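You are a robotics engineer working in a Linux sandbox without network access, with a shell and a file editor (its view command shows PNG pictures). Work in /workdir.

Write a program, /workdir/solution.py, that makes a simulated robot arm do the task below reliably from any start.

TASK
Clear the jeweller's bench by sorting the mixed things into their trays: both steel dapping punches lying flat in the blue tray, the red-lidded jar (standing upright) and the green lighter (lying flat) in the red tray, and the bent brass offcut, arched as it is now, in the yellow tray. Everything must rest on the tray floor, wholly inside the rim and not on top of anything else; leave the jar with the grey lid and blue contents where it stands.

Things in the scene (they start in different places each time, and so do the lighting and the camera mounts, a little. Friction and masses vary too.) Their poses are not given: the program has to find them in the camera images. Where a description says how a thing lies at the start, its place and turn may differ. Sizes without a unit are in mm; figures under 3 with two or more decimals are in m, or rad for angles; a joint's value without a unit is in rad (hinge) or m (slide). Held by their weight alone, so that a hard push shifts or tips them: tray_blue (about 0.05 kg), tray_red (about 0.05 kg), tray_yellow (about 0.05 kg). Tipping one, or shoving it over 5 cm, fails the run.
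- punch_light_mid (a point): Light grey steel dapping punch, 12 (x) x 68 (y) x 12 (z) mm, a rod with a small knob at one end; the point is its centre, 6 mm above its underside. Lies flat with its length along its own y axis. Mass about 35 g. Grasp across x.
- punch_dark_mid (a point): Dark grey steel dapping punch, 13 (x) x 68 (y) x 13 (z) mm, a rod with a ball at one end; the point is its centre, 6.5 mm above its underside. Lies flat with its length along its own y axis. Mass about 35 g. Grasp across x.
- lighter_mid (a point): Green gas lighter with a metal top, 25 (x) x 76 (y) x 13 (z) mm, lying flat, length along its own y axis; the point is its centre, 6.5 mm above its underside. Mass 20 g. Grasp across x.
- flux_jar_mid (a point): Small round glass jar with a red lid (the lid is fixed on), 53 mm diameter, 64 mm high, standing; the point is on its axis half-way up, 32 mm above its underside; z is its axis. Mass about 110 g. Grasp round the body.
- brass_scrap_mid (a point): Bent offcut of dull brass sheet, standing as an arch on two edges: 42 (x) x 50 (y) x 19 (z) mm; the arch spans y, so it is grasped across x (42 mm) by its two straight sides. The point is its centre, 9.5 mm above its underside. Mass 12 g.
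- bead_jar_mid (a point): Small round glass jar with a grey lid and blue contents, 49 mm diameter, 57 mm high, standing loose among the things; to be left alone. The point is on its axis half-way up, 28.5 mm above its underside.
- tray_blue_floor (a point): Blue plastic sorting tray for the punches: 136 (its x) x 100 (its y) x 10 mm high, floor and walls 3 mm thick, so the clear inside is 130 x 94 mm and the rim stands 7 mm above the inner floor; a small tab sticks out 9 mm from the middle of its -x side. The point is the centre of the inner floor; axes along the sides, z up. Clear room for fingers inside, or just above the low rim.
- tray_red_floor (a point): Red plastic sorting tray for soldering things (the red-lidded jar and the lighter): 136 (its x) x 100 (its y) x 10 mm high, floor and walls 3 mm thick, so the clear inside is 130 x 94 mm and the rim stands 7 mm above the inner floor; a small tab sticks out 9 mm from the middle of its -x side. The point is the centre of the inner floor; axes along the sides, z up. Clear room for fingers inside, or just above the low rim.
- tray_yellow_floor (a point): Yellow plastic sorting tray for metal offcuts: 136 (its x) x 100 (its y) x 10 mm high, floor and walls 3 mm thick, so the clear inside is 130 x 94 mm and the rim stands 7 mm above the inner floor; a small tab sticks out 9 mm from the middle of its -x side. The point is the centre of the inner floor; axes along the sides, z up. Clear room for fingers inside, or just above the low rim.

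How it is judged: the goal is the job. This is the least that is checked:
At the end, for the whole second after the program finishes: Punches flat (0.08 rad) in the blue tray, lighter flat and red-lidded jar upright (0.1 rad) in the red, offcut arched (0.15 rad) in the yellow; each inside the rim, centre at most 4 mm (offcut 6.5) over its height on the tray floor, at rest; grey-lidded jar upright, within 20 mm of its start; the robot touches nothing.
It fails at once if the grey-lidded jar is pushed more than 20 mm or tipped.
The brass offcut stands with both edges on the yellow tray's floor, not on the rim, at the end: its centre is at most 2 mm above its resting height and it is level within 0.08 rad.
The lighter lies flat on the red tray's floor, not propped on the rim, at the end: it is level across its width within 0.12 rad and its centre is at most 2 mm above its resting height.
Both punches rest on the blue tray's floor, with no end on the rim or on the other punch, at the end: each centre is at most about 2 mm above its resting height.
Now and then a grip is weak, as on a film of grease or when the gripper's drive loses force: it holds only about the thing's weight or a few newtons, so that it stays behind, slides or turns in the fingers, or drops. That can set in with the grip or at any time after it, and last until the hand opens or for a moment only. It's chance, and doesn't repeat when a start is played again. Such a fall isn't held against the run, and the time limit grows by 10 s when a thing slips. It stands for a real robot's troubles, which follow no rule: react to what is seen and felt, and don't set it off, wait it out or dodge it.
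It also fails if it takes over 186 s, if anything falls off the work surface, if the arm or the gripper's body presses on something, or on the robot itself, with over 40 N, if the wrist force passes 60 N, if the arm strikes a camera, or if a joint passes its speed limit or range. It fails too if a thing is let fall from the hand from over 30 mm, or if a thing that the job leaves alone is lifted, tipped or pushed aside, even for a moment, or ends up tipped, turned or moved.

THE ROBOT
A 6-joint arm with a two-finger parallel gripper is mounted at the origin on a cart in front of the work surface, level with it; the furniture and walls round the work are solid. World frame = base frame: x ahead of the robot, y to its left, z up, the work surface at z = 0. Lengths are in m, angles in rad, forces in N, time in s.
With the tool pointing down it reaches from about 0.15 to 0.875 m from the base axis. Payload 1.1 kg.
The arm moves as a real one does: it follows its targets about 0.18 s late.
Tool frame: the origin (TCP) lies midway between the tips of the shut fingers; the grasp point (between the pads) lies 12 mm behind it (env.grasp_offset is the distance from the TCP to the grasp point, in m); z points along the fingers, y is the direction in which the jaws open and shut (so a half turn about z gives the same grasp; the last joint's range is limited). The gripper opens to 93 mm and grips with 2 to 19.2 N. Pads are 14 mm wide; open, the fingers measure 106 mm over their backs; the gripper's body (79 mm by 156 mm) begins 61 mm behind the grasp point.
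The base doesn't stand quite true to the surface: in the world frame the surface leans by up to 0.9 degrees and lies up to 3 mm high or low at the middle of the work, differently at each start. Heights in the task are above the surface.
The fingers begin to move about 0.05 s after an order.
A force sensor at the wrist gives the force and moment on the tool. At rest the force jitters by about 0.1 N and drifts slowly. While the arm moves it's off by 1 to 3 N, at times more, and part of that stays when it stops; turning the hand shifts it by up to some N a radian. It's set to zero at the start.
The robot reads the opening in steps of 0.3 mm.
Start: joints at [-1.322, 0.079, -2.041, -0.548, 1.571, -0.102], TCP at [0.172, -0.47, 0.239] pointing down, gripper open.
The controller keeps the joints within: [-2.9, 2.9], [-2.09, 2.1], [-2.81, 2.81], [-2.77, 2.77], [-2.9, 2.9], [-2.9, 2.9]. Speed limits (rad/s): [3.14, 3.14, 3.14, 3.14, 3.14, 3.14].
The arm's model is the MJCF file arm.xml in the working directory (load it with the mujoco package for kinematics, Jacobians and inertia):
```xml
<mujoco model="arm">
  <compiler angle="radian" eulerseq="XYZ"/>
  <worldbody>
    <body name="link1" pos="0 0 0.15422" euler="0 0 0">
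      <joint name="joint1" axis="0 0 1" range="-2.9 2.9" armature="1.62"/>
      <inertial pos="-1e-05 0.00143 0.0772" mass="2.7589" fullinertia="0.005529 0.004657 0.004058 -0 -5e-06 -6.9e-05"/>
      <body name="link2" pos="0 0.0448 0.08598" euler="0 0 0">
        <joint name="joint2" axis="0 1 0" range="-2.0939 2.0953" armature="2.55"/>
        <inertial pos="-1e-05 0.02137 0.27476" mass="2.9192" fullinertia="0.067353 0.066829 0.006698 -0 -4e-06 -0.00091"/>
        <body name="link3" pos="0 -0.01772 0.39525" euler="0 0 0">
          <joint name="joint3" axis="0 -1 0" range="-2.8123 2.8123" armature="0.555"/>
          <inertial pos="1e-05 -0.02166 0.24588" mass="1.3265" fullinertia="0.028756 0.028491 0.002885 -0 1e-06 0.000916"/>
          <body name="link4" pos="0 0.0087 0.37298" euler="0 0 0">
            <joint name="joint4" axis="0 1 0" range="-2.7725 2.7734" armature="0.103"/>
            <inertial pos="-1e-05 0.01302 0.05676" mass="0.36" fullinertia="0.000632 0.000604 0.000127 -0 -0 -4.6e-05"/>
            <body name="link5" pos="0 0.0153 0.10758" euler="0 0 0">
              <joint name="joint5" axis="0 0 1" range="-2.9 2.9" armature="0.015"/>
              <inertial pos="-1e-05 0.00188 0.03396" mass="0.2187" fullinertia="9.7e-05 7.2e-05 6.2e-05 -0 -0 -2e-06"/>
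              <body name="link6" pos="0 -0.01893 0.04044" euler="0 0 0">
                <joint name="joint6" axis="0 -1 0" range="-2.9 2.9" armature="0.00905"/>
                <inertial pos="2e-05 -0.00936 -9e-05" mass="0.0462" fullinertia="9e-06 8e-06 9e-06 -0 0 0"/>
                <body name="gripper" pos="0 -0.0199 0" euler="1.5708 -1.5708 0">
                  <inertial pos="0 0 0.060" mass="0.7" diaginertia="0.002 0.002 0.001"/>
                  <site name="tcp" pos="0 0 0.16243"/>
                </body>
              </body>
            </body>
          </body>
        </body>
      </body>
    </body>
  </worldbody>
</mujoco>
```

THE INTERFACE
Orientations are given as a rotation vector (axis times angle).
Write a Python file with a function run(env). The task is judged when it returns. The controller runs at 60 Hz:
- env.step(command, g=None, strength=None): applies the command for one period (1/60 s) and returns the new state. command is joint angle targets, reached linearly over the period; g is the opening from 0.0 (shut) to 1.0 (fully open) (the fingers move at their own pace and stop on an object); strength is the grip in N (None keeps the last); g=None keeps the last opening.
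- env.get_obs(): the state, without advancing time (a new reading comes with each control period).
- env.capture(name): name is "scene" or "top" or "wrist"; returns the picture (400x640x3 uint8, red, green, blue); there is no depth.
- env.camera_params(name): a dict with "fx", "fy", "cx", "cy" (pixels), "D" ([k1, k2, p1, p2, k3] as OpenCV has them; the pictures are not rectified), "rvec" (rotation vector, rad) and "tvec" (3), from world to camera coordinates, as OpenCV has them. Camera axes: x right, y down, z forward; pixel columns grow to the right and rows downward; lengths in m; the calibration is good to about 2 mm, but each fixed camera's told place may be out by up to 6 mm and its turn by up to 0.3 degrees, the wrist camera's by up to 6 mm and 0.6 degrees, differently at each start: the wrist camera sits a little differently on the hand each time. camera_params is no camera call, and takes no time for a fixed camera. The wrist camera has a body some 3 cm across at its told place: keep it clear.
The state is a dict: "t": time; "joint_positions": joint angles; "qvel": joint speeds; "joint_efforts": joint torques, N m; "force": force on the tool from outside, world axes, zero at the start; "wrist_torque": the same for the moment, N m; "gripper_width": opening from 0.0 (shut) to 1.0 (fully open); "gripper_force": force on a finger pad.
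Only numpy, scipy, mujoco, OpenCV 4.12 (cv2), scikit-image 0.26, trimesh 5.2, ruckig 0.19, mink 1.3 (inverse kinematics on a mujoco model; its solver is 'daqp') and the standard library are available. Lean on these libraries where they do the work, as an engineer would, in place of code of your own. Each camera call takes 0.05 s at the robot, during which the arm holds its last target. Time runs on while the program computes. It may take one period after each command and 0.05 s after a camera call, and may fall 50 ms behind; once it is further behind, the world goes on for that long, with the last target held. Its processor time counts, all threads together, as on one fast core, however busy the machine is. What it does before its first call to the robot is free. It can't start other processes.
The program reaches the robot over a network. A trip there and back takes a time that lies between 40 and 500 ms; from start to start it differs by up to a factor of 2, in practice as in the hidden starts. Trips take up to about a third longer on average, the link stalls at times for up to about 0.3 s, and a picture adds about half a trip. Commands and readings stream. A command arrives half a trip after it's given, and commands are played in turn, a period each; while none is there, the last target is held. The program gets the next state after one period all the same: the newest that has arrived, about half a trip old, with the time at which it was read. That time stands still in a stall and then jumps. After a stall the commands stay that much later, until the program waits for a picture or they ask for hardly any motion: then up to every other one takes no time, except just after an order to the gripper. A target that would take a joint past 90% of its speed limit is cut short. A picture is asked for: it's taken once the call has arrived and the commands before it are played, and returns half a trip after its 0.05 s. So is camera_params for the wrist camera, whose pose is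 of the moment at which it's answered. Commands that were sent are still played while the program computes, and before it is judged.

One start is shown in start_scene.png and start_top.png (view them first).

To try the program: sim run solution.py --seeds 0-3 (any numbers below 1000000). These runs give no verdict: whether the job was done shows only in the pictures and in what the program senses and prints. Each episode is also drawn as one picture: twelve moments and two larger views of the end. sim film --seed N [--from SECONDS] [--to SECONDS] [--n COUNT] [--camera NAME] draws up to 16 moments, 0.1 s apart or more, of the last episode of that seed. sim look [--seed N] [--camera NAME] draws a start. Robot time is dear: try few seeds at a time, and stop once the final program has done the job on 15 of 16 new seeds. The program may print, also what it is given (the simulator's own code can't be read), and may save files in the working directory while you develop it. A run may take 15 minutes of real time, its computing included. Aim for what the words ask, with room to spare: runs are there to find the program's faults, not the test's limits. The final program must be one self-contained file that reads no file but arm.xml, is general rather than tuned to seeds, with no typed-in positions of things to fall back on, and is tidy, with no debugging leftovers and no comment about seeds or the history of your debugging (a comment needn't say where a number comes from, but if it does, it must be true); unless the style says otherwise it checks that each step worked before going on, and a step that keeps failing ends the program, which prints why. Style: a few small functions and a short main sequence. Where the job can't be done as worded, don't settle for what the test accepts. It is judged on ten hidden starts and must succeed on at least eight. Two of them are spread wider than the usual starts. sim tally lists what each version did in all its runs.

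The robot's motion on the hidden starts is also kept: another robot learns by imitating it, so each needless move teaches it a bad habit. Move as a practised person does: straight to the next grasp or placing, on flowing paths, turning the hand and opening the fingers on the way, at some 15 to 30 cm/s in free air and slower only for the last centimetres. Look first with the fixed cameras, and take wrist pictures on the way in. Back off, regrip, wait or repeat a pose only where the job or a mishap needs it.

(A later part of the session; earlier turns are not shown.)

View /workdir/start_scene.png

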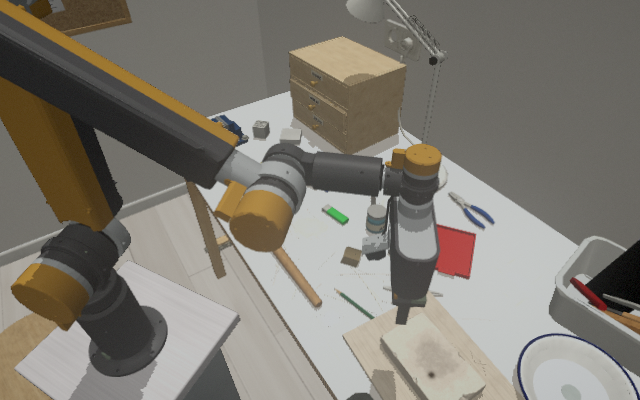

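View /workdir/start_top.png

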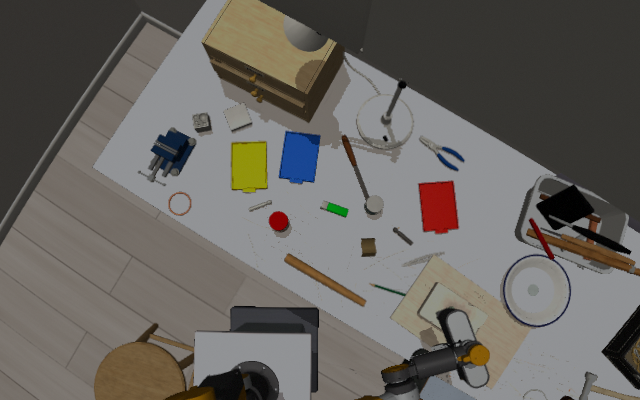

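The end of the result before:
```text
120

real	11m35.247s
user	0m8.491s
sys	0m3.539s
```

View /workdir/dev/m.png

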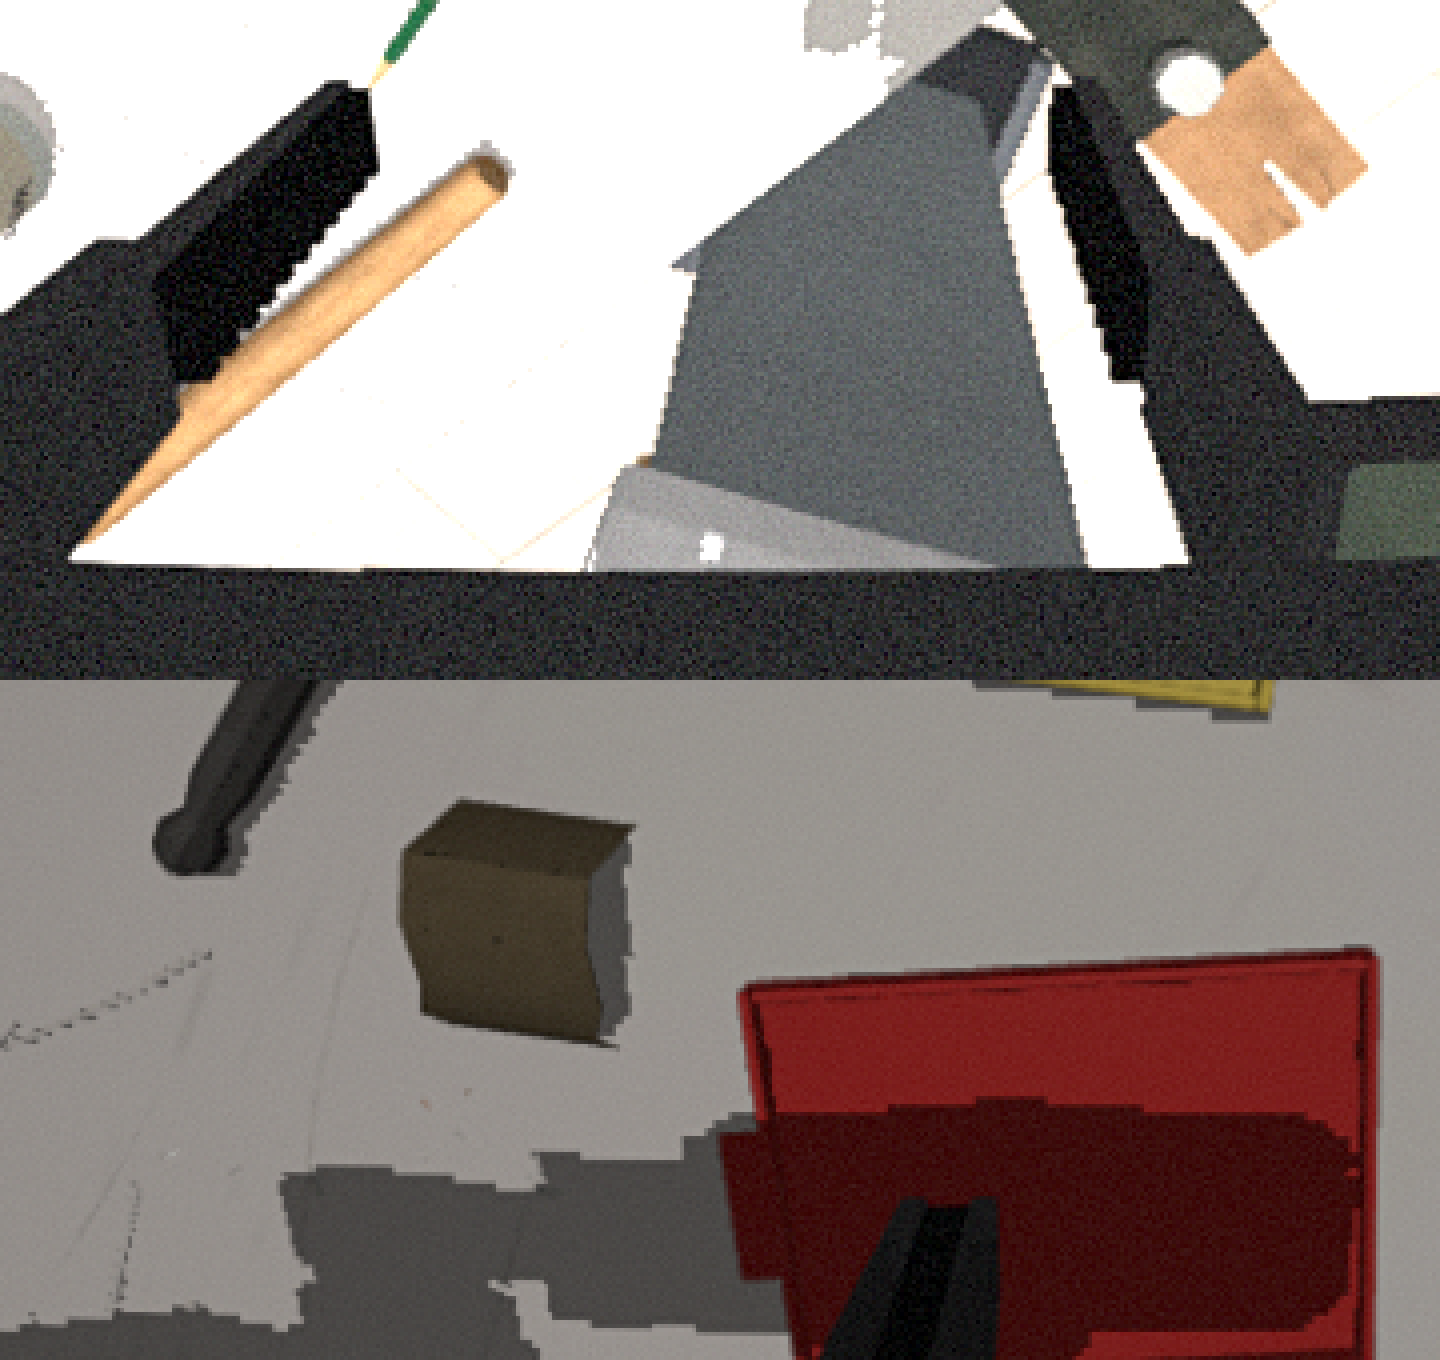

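```bash
cd /workdir; cat > dev/reg.py <<'E'
# recover each look picture's camera pose by registering the fixed clutter to seed 0 (dev only)
import numpy as np,cv2,pickle,glob
d=pickle.load(open(sorted(glob.glob('dev/start_*'))[0],'rb'));c=d['top_p']
K=np.array([[c['fx'],0,c['cx']],[0,c['fy'],c['cy']],[0,0,1]]);Rc=cv2.Rodrigues(c['rvec'])[0];C=-Rc.T@c['tvec']
s=cv2.SIFT_create(contrastThreshold=.01)
def feat(im):
    g=cv2.resize(cv2.cvtColor(im,cv2.COLOR_BGR2GRAY),None,fx=2,fy=2,interpolation=cv2.INTER_CUBIC)
    k,de=s.detectAndCompute(g,None);return (np.array([p.pt for p in k])+.5)/2-.5,de
p0,d0=feat(cv2.imread('dev/looks/0.png'))
r=np.c_[cv2.undistortPoints(p0[:,None],K,c['D'])[:,0],np.ones(len(p0))]@Rc
P=C+r*((0.01-C[2])/r[:,2:])
ok=(P[:,0]>.42+.6*P[:,1])&(P[:,0]<.78+.0*P[:,1])
P,d0=P[ok],d0[ok];out={}
for i in range(120):
    p,de=feat(cv2.imread(f'dev/looks/{i}.png'))
    m=[a for a,b in cv2.BFMatcher().knnMatch(d0,de,2) if a.distance<.75*b.distance]
    X=P[[a.queryIdx for a in m]];u=p[[a.trainIdx for a in m]]
    _,rv,tv,inl=cv2.solvePnPRansac(X,u,K,c['D'],c['rvec'].copy(),c['tvec'].copy(),True,500,1.0)
    out[i]=dict(c,rvec=rv.ravel(),tvec=tv.ravel())
    if i<6 or len(inl)<30:print(i,len(inl),-cv2.Rodrigues(rv)[0].T@tv.ravel())
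pickle.dump(out,open('dev/lookcams.pkl','wb'))
E
python dev/reg.py; python - <<'E'
import cv2,numpy as np
I=[cv2.resize(cv2.imread(f'dev/looks/{i}.png')[110:290,180:480],None,fx=1.3,fy=1.3,interpolation=cv2.INTER_CUBIC) for i in range(16,44)]
cv2.imwrite('dev/m2.png',np.vstack([np.hstack(I[k:k+4]) for k in range(0,28,4)]))
E
```

View /workdir/dev/m2.png

```text
0 420 [ 0.32759917 -0.18487364  1.3581939 ]
1 16 [ 0.49773849 -0.2242605   1.39951068]
2 34 [ 0.55068684 -0.20094732  1.3789859 ]
3 66 [ 0.43797661 -0.18230403  1.38936411]
4 38 [ 0.26189652 -0.17691355  1.32735936]
5 30 [ 0.45201556 -0.20422867  1.40535792]
8 23 [ 0.35075141 -0.24216976  1.34321503]
15 21 [ 0.57114488 -0.19074043  1.37311683]
16 16 [ 0.61208511 -0.12791211  1.33218351]
20 16 [ 0.4471705  -0.19982526  1.38630047]
24 24 [ 0.56589521 -0.20726838  1.38300116]
26 23 [ 0.47393707 -0.1619108   1.36298274]
28 28 [ 0.50246079 -0.21426435  1.3732684 ]
30 19 [ 0.40810175 -0.18959963  1.41758658]
33 27 [ 0.63250614 -0.21309484  1.3810113 ]
42 23 [ 0.18299916 -0.12333419  1.3370798 ]
44 29 [ 0.35600692 -0.1718384   1.36389577]
45 24 [ 0.30388127 -0.12248512  1.31583503]
53 24 [ 0.67324099 -0.22306257  1.35792421]
56 21 [ 0.55936097 -0.21968074  1.41622946]
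57 29 [ 0.5510899  -0.18929866  1.36619066]
63 24 [ 0.76541337 -0.22046113  1.37352985]
69 29 [ 0.50070364 -0.21221436  1.39460022]
71 28 [ 0.59971098 -0.1573999   1.32804865]
74 12 [ 0.57489427 -0.18635501  1.33014376]
76 24 [ 0.53751411 -0.18599145  1.36779803]
81 29 [ 0.51749524 -0.1639467   1.3835274 ]
86 24 [ 0.44854547 -0.21242191  1.38310422]
87 28 [ 0.47411564 -0.21725253  1.39737439]
93 27 [ 0.71447472 -0.23650045  1.39556944]
102 19 [ 0.65324495 -0.16600522  1.34513022]
104 26 [ 0.38279508 -0.16198822  1.34486521]
106 21 [ 0.27896071 -0.16879049  1.34754092]
107 26 [ 0.47141532 -0.16769515  1.36667008]
111 13 [ 0.53268868 -0.22104822  1.3640377 ]
116 29 [ 0.63257384 -0.20322932  1.36782006]
117 23 [ 0.6605386  -0.22650538  1.38405047]
```

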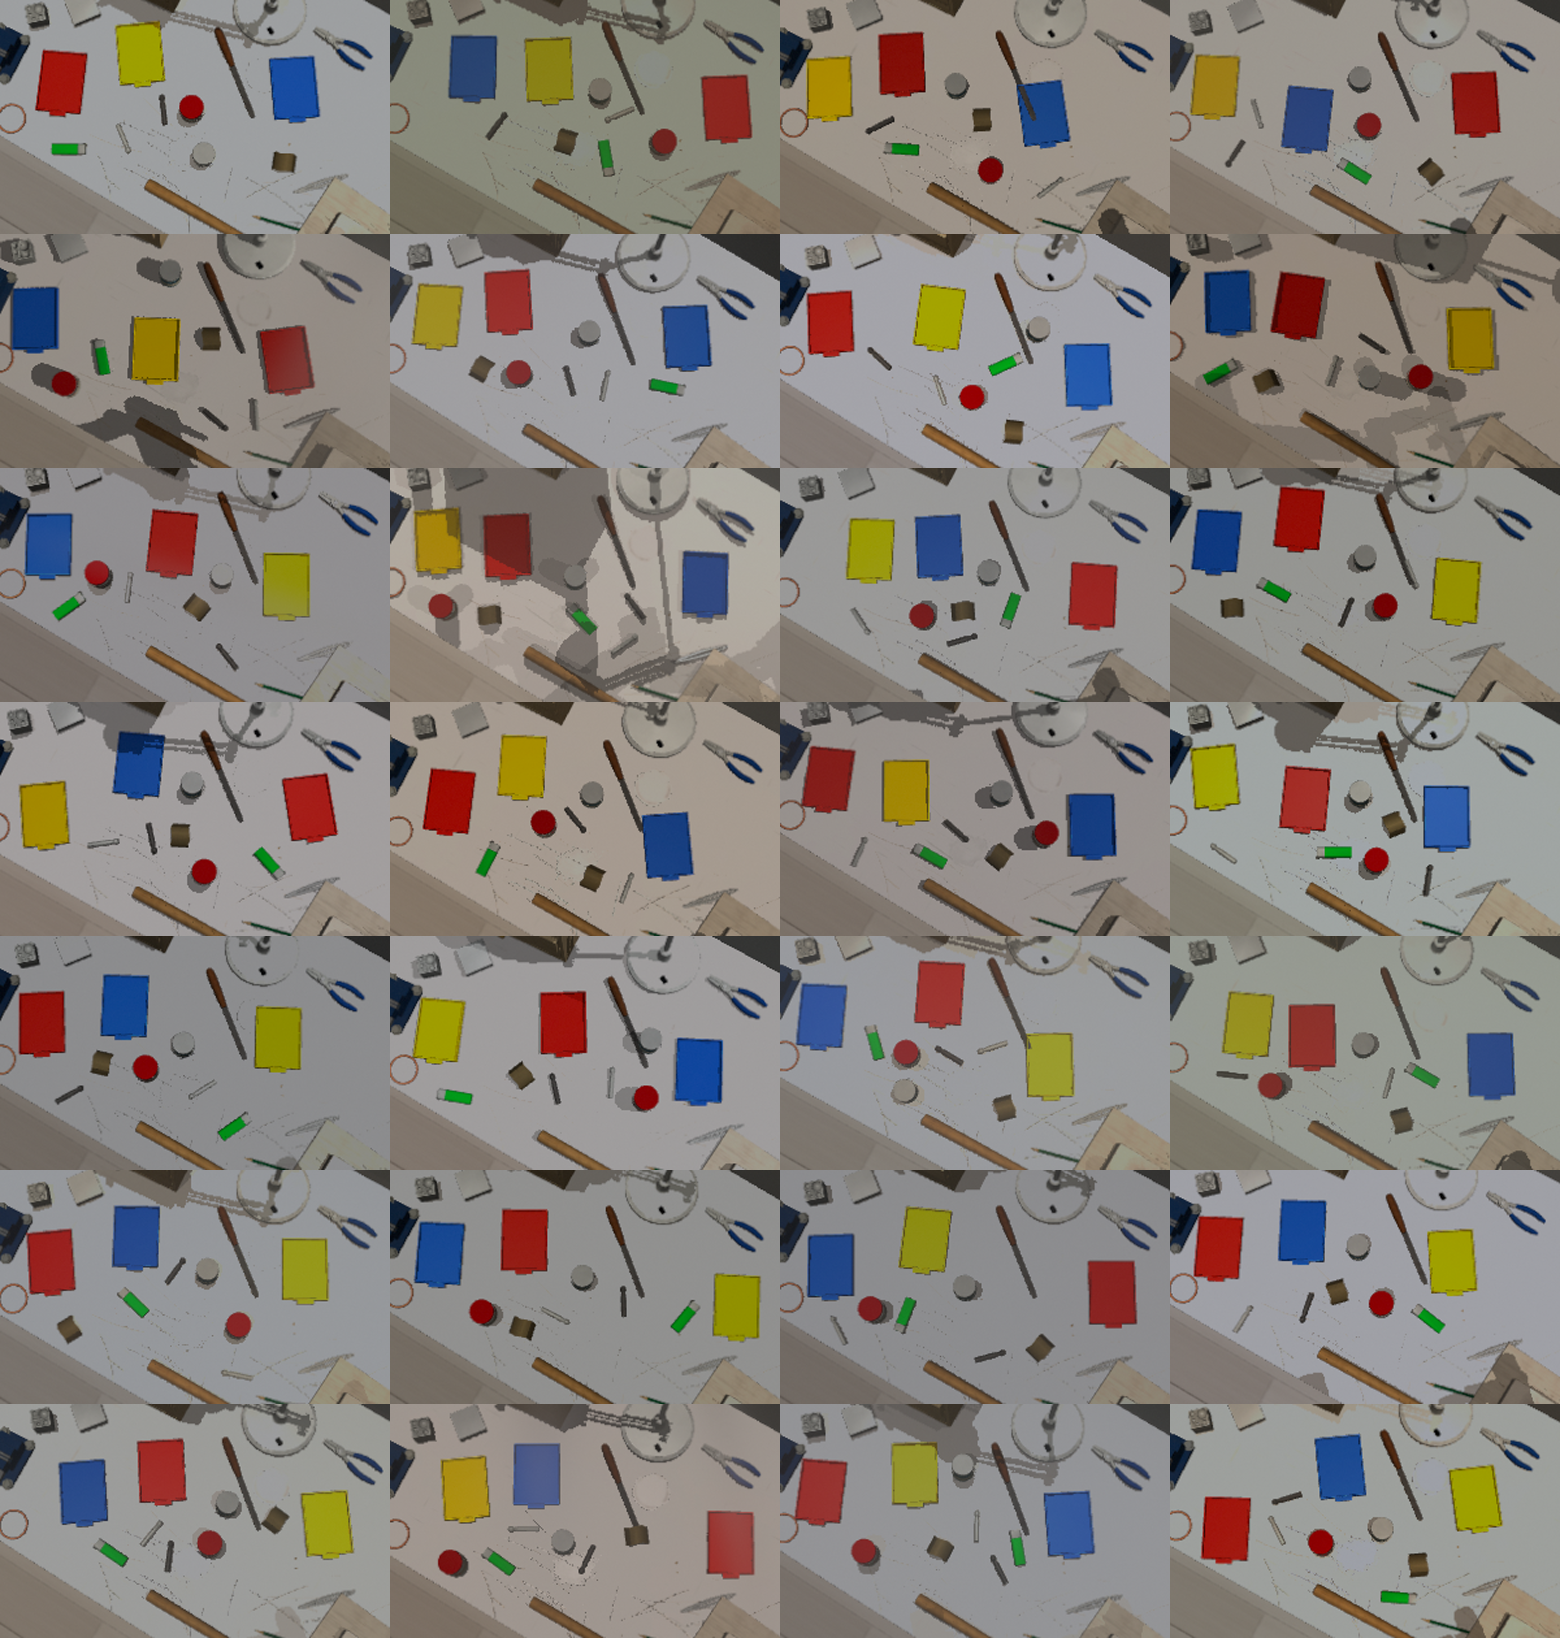

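```bash
cd /workdir; python - <<'E'
import re
s=open('dev/reg.py').read()
s=s.replace("    out[i]=","""    from scipy.optimize import least_squares
    f=lambda x:np.r_[(cv2.projectPoints(X,x[:3],x[3:],K,c['D'])[0][:,0]-u).ravel(),(-cv2.Rodrigues(x[:3])[0].T@x[3:]-[.335,-.184,1.355])/.02]
    x=np.r_[c['rvec'],c['tvec']]
    X,u=X[inl[:,0]],u[inl[:,0]];x=least_squares(f,x).x;rv,tv=x[:3],x[3:]
    out[i]=""").replace("if i<6 or len(inl)<30","if i<4")
open('dev/reg.py','w').write(s)
E
python dev/reg.py; python - <<'E'
import cv2,numpy as np
I=[cv2.resize(cv2.imread(f'dev/looks/{i}.png')[130:260,300:440],None,fx=3.6,fy=3.6,interpolation=cv2.INTER_CUBIC) for i in (18,33,41,25,23,42)]
cv2.imwrite('dev/m2.png',np.vstack([np.hstack(I[k:k+3]) for k in (0,3)]))
E
sim look --seed 18 --camera scene; sim look --seed 18 --camera wrist
```

View /workdir/dev/m2.png

```text
0 420 [ 0.33212824 -0.18483831  1.35846647]
1 16 [ 0.33851768 -0.18759143  1.35460308]
2 34 [ 0.36158981 -0.17444563  1.36895375]
3 66 [ 0.39287071 -0.18829469  1.38643694]
picture: /workdir/pics/look_138.png
picture: /workdir/pics/look_139.png
```

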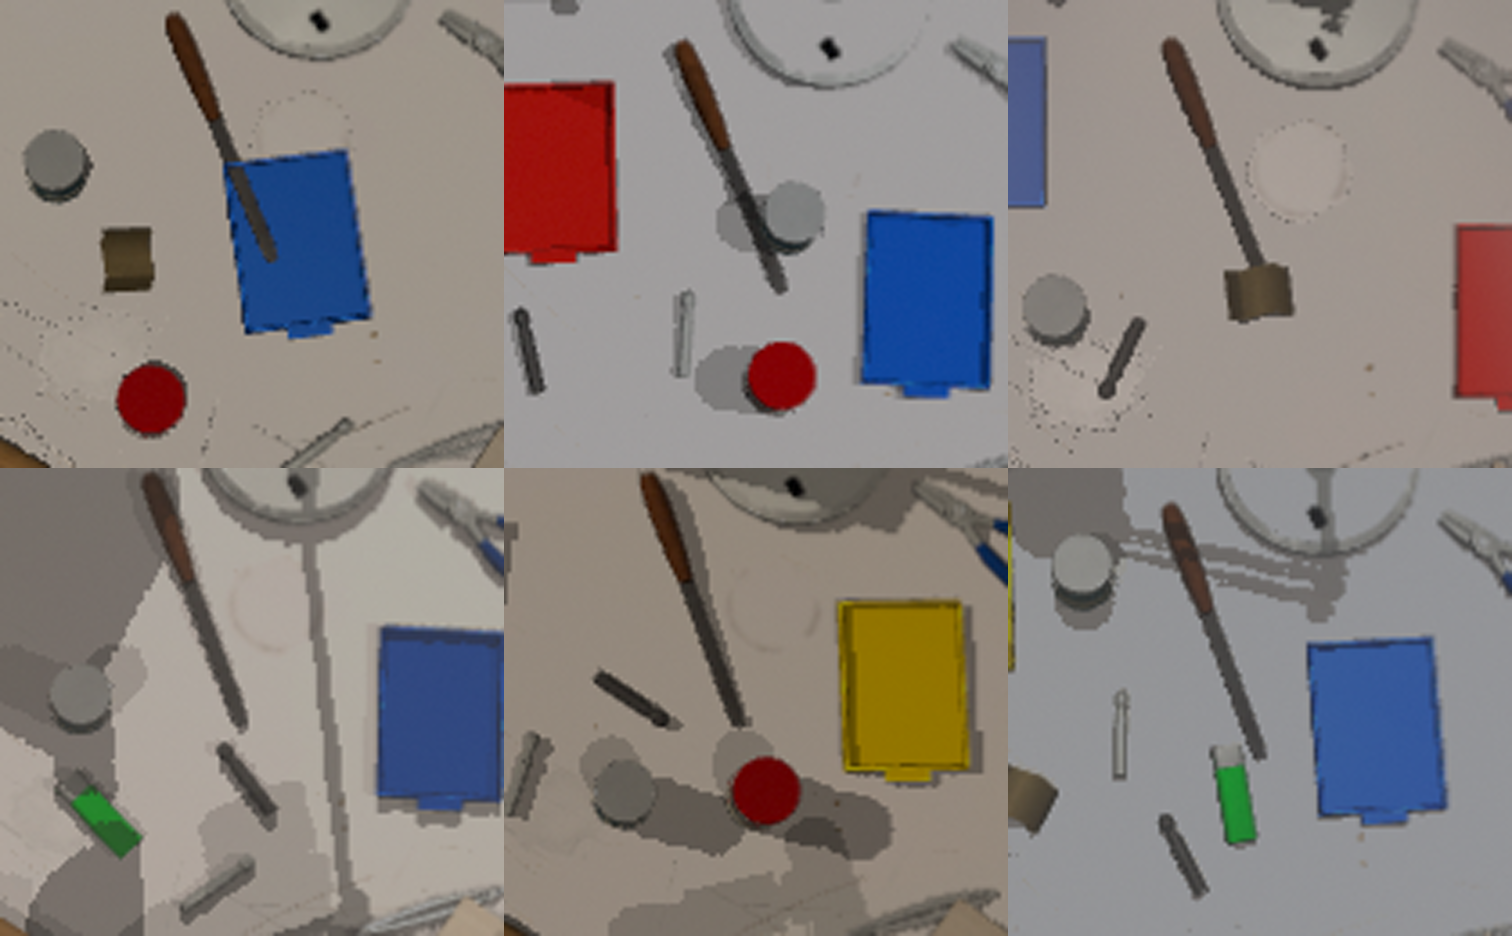

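```bash
cd /workdir; python - <<'E'
import cv2,numpy as np,pickle
log,pics=pickle.load(open('dev/p2.pkl','rb'))
W=[p['im'][...,::-1] for p in pics if p['name']=='wrist']
z=lambda a:cv2.resize(np.clip(a*1.5,0,255).astype('u1'),(720,600),interpolation=cv2.INTER_CUBIC)
cv2.imwrite('dev/m.png',np.vstack([np.hstack([z(W[3][5:105,470:590]),z(W[2][90:190,220:340])]),np.hstack([z(W[3][120:220,420:540]),z(W[3][190:290,250:370])])]))
E
```

View /workdir/dev/m.png

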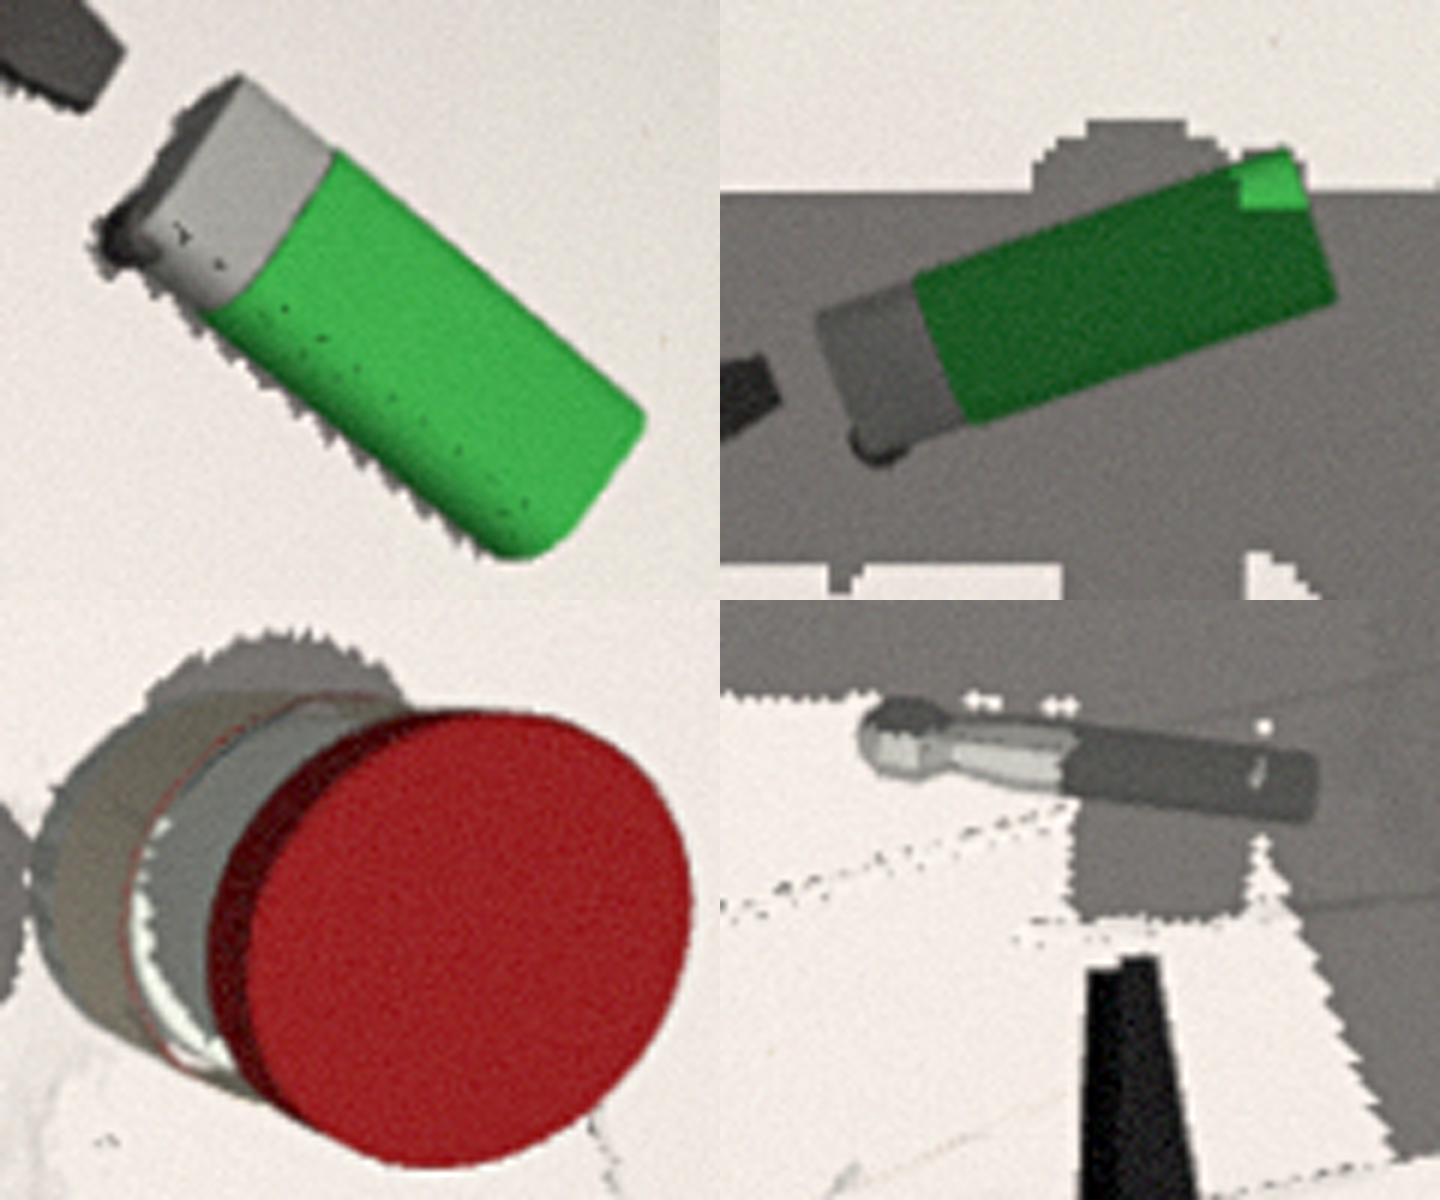

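```bash
cd /workdir; cat > solution.py <<'E'
"""Sort the things on a jeweller's bench into their trays.

The top camera maps the bench. Wrist pictures refine the map, and with it the true camera
mounts and the lean of the surface. Poses of things are (x, y, yaw); poses of the hand, which
always points down, are (x, y, z, yaw of the tool's x axis).
"""
import itertools
from dataclasses import dataclass

import cv2
import mink
import mujoco
import numpy as np
from scipy.ndimage import convolve1d

cv2.setNumThreads(1)


# ---------------------------------------------------------------- the things

def box(x, y, z):
    """Corners of a box, given its extent along each axis."""
    return np.array(list(itertools.product(x, y, z)), float)


def drum(radius, low, high):
    a = np.linspace(0, 2 * np.pi, 32, endpoint=False)
    return np.vstack([np.c_[radius * np.cos(a), radius * np.sin(a), np.full(32, z)] for z in (low, high)])


def bar(width, height, y0, y1):
    """A bar of oval section lying along y."""
    x, z, y = drum(0.5, y0, y1).T
    return np.c_[x * width, y, (z + 0.5) * height]


@dataclass
class Kind:
    hull: np.ndarray            # the outline that is looked for
    colour: str
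    period: float               # it looks the same after this turn; 0 if round
    least_score: float
    painted: np.ndarray = None  # the part that has the colour, if not all of it
    width: float = 0            # between the fingers
    tip_height: float = 0       # of the fingertips above its underside when held
    grip: float = 0
    tray: str = ""
    slot: float = 0             # its place along the tray; negative is nearer the robot


TRAY_HALF, WALL, FLOOR, RIM = np.array([0.068, 0.05]), 0.003, 0.003, 0.010
TRAY = box((-0.068, 0.068), (-0.05, 0.05), (0, RIM))
PUNCH = bar(0.011, 0.011, -0.034, 0.034)
ARCH = np.vstack([box((-0.021, 0.021), (-y, y), (z,)) for y, z in ((0.025, 0), (0.017, 0.013), (0.005, 0.019))])
KINDS = {
    "blue tray": Kind(TRAY, "blue", np.pi, 0.7),
    "red tray": Kind(TRAY, "red", np.pi, 0.7),
    "yellow tray": Kind(TRAY, "yellow", np.pi, 0.7),
    "red jar": Kind(drum(0.0265, 0.055, 0.064), "red", 0, 0.5, None, 0.053, 0.028, 19, "red tray", 0.016),
    "lighter": Kind(bar(0.025, 0.013, -0.038, 0.038), "green", 2 * np.pi, 0.6,
                    bar(0.025, 0.013, -0.038, 0.020), 0.025, 0.003, 15, "red tray", -0.036),
    "offcut": Kind(ARCH, "brass", np.pi, 0.6, None, 0.042, 0.007, 12, "yellow tray", -0.010),
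    "first punch": Kind(PUNCH, "grey", np.pi, 0.25, None, 0.012, 0.002, 19, "blue tray", 0.010),
    "second punch": Kind(PUNCH, "grey", np.pi, 0.25, None, 0.012, 0.002, 19, "blue tray", -0.028),
    "grey jar": Kind(drum(0.0245, 0.056, 0.057), "grey", 0, 0.2),
}
TRAYS = [name for name, kind in KINDS.items() if kind.hull is TRAY]
HUES = {"red": (0, 14), "brass": (38, 12), "yellow": (54, 12), "green": (128, 30), "blue": (218, 22)}
WORK_CENTRE, WORK_HALF = np.array([0.50, -0.14]), np.array([0.23, 0.38])
STROKE = 0.093


def turn(yaw):
    return np.array([[np.cos(yaw), -np.sin(yaw)], [np.sin(yaw), np.cos(yaw)]])


def transform(rotation, position):
    return np.vstack([np.c_[rotation, position], [0, 0, 0, 1]])


def apply(matrix, points):
    """Send points through a homogeneous matrix."""
    out = points @ matrix[:, :-1].T + matrix[:, -1]
    return out[:, :-1] / out[:, -1:]


def ramp(value, low, high):
    return np.clip((value - low) / (high - low), 0, 1)


# ---------------------------------------------------------------- pictures

@dataclass
class View:
    image: np.ndarray       # rectified, and scaled so that the bench is white
    K: np.ndarray
    pose: np.ndarray        # camera to world, as told
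    tool: np.ndarray = None  # tool to world, for a wrist picture
    opening: float = 0


def camera_pose(params):
    return np.linalg.inv(transform(cv2.Rodrigues(np.asarray(params["rvec"]))[0], params["tvec"]))


def make_view(picture, params, pose, tool=None, opening=0):
    K = np.array([[params["fx"], 0, params["cx"]], [0, params["fy"], params["cy"]], [0, 0, 1]])
    maps = cv2.initUndistortRectifyMap(K, np.asarray(params["D"]), None, K, picture.shape[1::-1], cv2.CV_32FC1)
    image = np.maximum(cv2.remap(picture.astype(np.float32), *maps, cv2.INTER_CUBIC), 0)
    pixels = image[40:280:4, 120:520:4].reshape(-1, 3)
    pale = pixels[np.ptp(pixels, axis=1) < 0.3 * pixels.max(1)]
    white = np.median(pale[pale.sum(1) >= np.median(pale.sum(1))], axis=0)
    return View(image / white, K, pose, tool, opening)


def colour_share(image, colour):
    """How surely each pixel has the colour, in light or in shade."""
    hue, saturation, _ = cv2.split(cv2.cvtColor(image + np.float32(0.02), cv2.COLOR_RGB2HSV))
    if colour == "grey":
        return 1 - ramp(saturation, 0.25, 0.45)
    centre, spread = HUES[colour]
    return ramp(saturation, 0.15, 0.35) * ramp(np.abs((hue - centre + 180) % 360 - 180), spread, 0.6 * spread)


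def edge_field(image):
    """Edge strength, and the edge direction as a unit vector at twice its angle (so without sign)."""
    gx, gy = (np.atleast_3d(cv2.Sobel(image, cv2.CV_32F, *d, scale=1 / 8)) for d in ((1, 0), (0, 1)))
    field = np.dstack([(gx * gx - gy * gy).mean(2), (2 * gx * gy).mean(2)])
    size = np.linalg.norm(field, axis=2, keepdims=True) + 1e-12
    return np.sqrt(size), field / size


def fill(points, shape):
    """Soft mask of the convex hull of pixel positions."""
    mask = np.zeros((4 * shape[0], 4 * shape[1]), np.uint8)
    cv2.fillConvexPoly(mask, cv2.convexHull(np.round(4 * points + 1.5).astype(np.int32)), 1)
    return cv2.resize(mask.astype(np.float32), shape[::-1], interpolation=cv2.INTER_AREA)


def outline_template(mask):
    strength, direction = edge_field(cv2.GaussianBlur(mask, (0, 0), 0.6))
    return strength * direction, strength.sum()


def make_template(kind, draw, step):
    """Weights for the colour and edge maps; draw gives the mask of some of the thing's points."""
    body = draw(kind.hull)
    paint = body if kind.painted is None else draw(kind.painted)
    ring = cv2.dilate(paint, np.ones((3, 3)), iterations=round(0.006 / step)) - paint
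    edges, length = outline_template(body)
    if kind.hull is PUNCH:      # a rod that runs on past the punch's ends is some other tool
        longer = draw(PUNCH * [1, 3, 1])
        beyond = draw(PUNCH * [5, 1.55, 1]) - draw(PUNCH * [5, 1.12, 1])
        edges = edges - 2.5 * outline_template(longer)[0] * beyond[..., None]
    colour = paint / paint.sum() - ring / ring.sum()
    return np.dstack([colour * (0.5 if kind.colour == "grey" else 1), edges / length]).astype(np.float32)


def find_edges(share, amount, points, normals, reach):
    """Distance along each outward normal to where a region ends; NaN where it is not clear."""
    s = np.arange(-reach - 4, reach + 4.1, 0.5)
    grid = (points[:, None] + s[:, None] * normals[:, None]).astype(np.float32)
    share, amount = (cv2.remap(m, grid, None, cv2.INTER_LINEAR, borderValue=np.nan) for m in (share, amount))
    fall = np.nan_to_num(convolve1d(share, np.r_[-np.ones(7), 0, np.ones(7)] / 7, axis=1))[:, 8:-8]
    best = np.argmax(fall - 0.1 * np.abs(s[8:-8]) / reach, axis=1)
    rows, near = np.arange(len(points))[:, None], best[:, None] + np.arange(4, 12)
    drop = np.maximum(amount[rows, near] - amount[rows, near + 1], 0) ** 2 + 1e-12
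    distance = ((s[near] + 0.25) * drop).sum(1) / drop.sum(1)
    return np.where(fall[rows[:, 0], best] > 0.6, distance, np.nan)


# ---------------------------------------------------------------- the map

TOP, WRIST, SURFACE = slice(0, 6), slice(6, 12), slice(12, 15)
PLACE = {name: slice(15 + 3 * i, 18 + 3 * i) for i, name in enumerate(KINDS)}


class Bench:
    """Kalman filter over both cameras' mounting errors, the surface's plane and all poses."""

    def __init__(self):
        spread = np.r_[[0.0035] * 3, [0.003] * 3, [0.0035] * 3, [0.006] * 3, 0.002, 0.008, 0.008,
                       [0.05, 0.05, 0.5] * len(KINDS)]
        self.x, self.cov = np.zeros(len(spread)), np.diag(spread ** 2)
        self.base = {}      # for each thing whose place is known, the height of what it rests on

    def pose(self, name):
        return self.x[PLACE[name]].copy()

    def put(self, name, pose, base=0.0):
        """Start afresh with a rough pose of a thing."""
        self.x[PLACE[name]], self.base[name] = pose, base
        self.cov[PLACE[name]] = self.cov[:, PLACE[name]] = 0
        self.cov[PLACE[name], PLACE[name]] = np.diag([0.05, 0.05, 0.5]) ** 2

    def surface(self, xy):
        """Height of the surface, and its standard error."""
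        row = np.r_[1, xy - WORK_CENTRE]
        return row @ self.x[SURFACE], np.sqrt(row @ self.cov[SURFACE, SURFACE] @ row)

    def camera(self, view, x):
        error = x[TOP if view.tool is None else WRIST]
        return view.K @ np.linalg.inv(view.pose @ transform(cv2.Rodrigues(error[3:])[0], error[:3]))[:3]

    def frame(self, pose, base, x):
        """From the frame of a thing with this pose to the world."""
        level, slope = x[SURFACE][0], x[SURFACE][1:]
        rotation = cv2.Rodrigues(np.r_[slope[1], -slope[0], 0])[0] @ cv2.Rodrigues(np.r_[0, 0, pose[2]])[0]
        return transform(rotation, np.r_[pose[:2], level + slope @ (pose[:2] - WORK_CENTRE) + base])

    def pixels(self, view, name, points, x):
        frame = view.tool if name == "hand" else self.frame(x[PLACE[name]], self.base[name], x)
        return apply(self.camera(view, x) @ frame, points)

    def unhidden(self, view):
        """Mask of the pixels that the hand does not cover."""
        mask = np.ones(view.image.shape[:2], np.float32)
        if view.tool is not None:
            gap = view.opening / 2
            finger = np.vstack([box((-0.01, 0.01), (gap - 0.002, gap + 0.009), (0.002,)),
                                box((-0.017, 0.017), (gap - 0.002, gap + 0.022), (-0.075,))])
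            for part in (finger, finger * [1, -1, 1], box((-0.02, 0.016), (-0.09, 0.09), (-0.07, -0.12))):
                corners = self.pixels(view, "hand", part, self.x).astype(np.int32)
                cv2.fillConvexPoly(mask, cv2.convexHull(corners), 0)
        return mask

    def match(self, view, name, centre, half, step, yaws, base=0.0):
        """Best (score, pose) of a thing within centre +- half, in the picture redrawn from above."""
        kind = KINDS[name]
        pad = int((np.linalg.norm(kind.hull[:, :2], axis=1).max() + 0.022) / step)
        cells = np.round(np.asarray(half) / step).astype(int)
        size, z = tuple(2 * (cells + pad) + 1), kind.hull[:, 2].mean()
        camera = self.camera(view, self.x)
        corner = -(cells + pad) * step
        grid = np.array([[step, 0, corner[0]], [0, step, corner[1]], [0, 0, z], [0, 0, 1]])
        to_picture = camera @ self.frame(np.r_[centre, 0], base, self.x) @ grid

        def from_above(image):
            return cv2.warpPerspective(image, to_picture, size, flags=cv2.INTER_LINEAR | cv2.WARP_INVERSE_MAP)

        def to_grid(pose, height):
            return np.linalg.solve(to_picture, camera @ self.frame(pose, height, self.x))

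        patch = cv2.GaussianBlur(from_above(view.image), (0, 0), 0.0008 / step)
        seen = cv2.erode(from_above(self.unhidden(view)), np.ones((3, 3)))
        for other in self.base.keys() - {name, *TRAYS}:
            if KINDS[other].period == kind.period and kind.colour == "grey":
                taken = fill(apply(to_grid(self.pose(other), self.base[other]), KINDS[other].hull), seen.shape)
                seen *= 1 - cv2.dilate(taken, np.ones((3, 3)))
        strength, direction = edge_field(np.log(patch + 0.05))
        strength = ramp(strength / step, 3, 20)
        maps = np.dstack([colour_share(patch, kind.colour), strength * direction * seen[..., None]]).astype(np.float32)
        best = (-np.inf, None)
        for yaw in yaws:
            shown = to_grid(np.r_[centre, yaw], base)
            template = make_template(kind, lambda p: fill(apply(shown, p) - cells, (2 * pad + 1,) * 2), step)
            _, score, _, at = cv2.minMaxLoc(cv2.matchTemplate(maps, template, cv2.TM_CCORR))
            if score > best[0]:
                best = (score, np.r_[centre + (at - cells) * step, yaw])
        return best

    def search(self, view, name, centre, half):
        """Look for a thing at any turn in an area; True if it was found."""
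        kind = KINDS[name]
        step, yaw_step = (0.005, 0.26) if name in TRAYS else (0.002, 0.17)
        score, pose = self.match(view, name, centre, half, step, np.arange(0, kind.period or yaw_step, yaw_step))
        self.put(name, pose)
        return score, self.locate(view, name, 0.006)

    def locate(self, view, name, half):
        kind, pose = KINDS[name], self.pose(name)
        yaws = pose[2] + (np.linspace(-0.16, 0.16, 9) if kind.period else np.zeros(1))
        if name in ("lighter", "offcut"):
            yaws = np.r_[yaws, yaws + kind.period / 2]
        score, pose = self.match(view, name, pose[:2], (half, half), 0.001, yaws, self.base[name])
        self.put(name, pose)
        return score
E
cat > dev/det.py <<'E'
import sys;sys.path.insert(0,'.')
from solution import *
import pickle,time
cams=pickle.load(open('dev/lookcams.pkl','rb'))
def one(i):
    im=cv2.imread(f'dev/looks/{i}.png');t=time.process_time()
    v=make_view(im[...,::-1],cams[i],camera_pose(cams[i]));b=Bench();sc={}
    for n in KINDS: sc[n]=b.search(v,n,WORK_CENTRE,WORK_HALF)
    t=time.process_time()-t
    o=cv2.resize(np.clip(v.image[...,::-1]*200,0,255).astype('u1'),None,fx=2,fy=2,interpolation=cv2.INTER_CUBIC)
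    for n in KINDS:
        h=cv2.convexHull(((b.pixels(v,n,KINDS[n].hull,b.x)*2+.5)*8).astype(np.int32))
        cv2.polylines(o,[h],True,(255,255,0) if n=='grey jar' else (255,0,255),1,cv2.LINE_AA,3)
    o=o[220:580,360:960].copy();cv2.putText(o,str(i),(5,350),0,.8,(0,0,0),2)
    return sc,{n:b.pose(n) for n in KINDS},o,t
if __name__=='__main__':
    from multiprocessing import Pool
    R=Pool(4).map(one,range(120));pickle.dump(R,open('dev/det.pkl','wb'))
    print('time',np.mean([r[3] for r in R]))
    for n in KINDS:
        s=np.array([r[0][n] for r in R]);k=np.argsort(s[:,1])[:7]
        print(n,np.median(s,0).round(2),[(int(j),*s[j].round(2).tolist()) for j in k])
    for p in range(5):
        I=[cv2.resize(r[2],None,fx=.75,fy=.75,interpolation=cv2.INTER_AREA) for r in R[p*24:p*24+24]]
        cv2.imwrite(f'dev/d{p}.png',np.vstack([np.hstack(I[k:k+4]) for k in range(0,24,4)]))
E
OMP_NUM_THREADS=1 python dev/det.py
```

View /workdir/dev/d1.png

```text
time 2.9714778912166664
blue tray [1.49 1.77] [(18, 1.17, 1.65), (101, 1.08, 1.65), (71, 1.52, 1.65), (20, 1.54, 1.67), (99, 1.17, 1.69), (118, 1.44, 1.7), (68, 1.49, 1.72)]
red tray [1.48 1.76] [(99, 1.5, 1.63), (110, 1.58, 1.67), (27, 1.48, 1.7), (87, 1.56, 1.7), (94, 1.45, 1.71), (56, 1.52, 1.71), (14, 1.43, 1.71)]
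yellow tray [1.47 1.74] [(99, 1.34, 1.63), (94, 1.23, 1.63), (60, 1.31, 1.66), (50, 1.41, 1.67), (27, 1.39, 1.67), (52, 1.39, 1.68), (20, 1.54, 1.69)]
red jar [1.82 1.86] [(79, 1.67, 1.67), (71, 1.65, 1.68), (69, 1.74, 1.74), (6, 1.74, 1.76), (86, 1.77, 1.76), (96, 1.74, 1.77), (25, 1.77, 1.78)]
lighter [1.7  1.79] [(71, 1.6, 1.65), (64, 1.58, 1.68), (56, 1.69, 1.72), (42, 1.66, 1.73), (69, 1.56, 1.74), (6, 1.62, 1.74), (54, 1.61, 1.74)]
offcut [1.51 1.55] [(79, 0.69, 0.73), (90, 1.06, 1.1), (81, 1.13, 1.11), (71, 1.13, 1.12), (54, 1.08, 1.12), (41, 1.08, 1.13), (97, 1.12, 1.14)]
first punch [0.92 0.98] [(90, 0.83, 0.78), (43, 0.84, 0.86), (21, 0.85, 0.86), (7, 0.87, 0.87), (5, 0.86, 0.88), (4, 0.86, 0.88), (100, 0.84, 0.88)]
second punch [0.88 0.93] [(1, 0.83, 0.78), (105, 0.82, 0.81), (100, 0.83, 0.81), (37, 0.87, 0.83), (59, 0.83, 0.83), (104, 0.83, 0.83), (7, 0.85, 0.84)]
grey jar [0.96 1.  ] [(58, 0.83, 0.84), (78, 0.84, 0.86), (72, 0.85, 0.86), (99, 0.87, 0.87), (10, 0.84, 0.88), (103, 0.89, 0.89), (84, 0.89, 0.9)]
```

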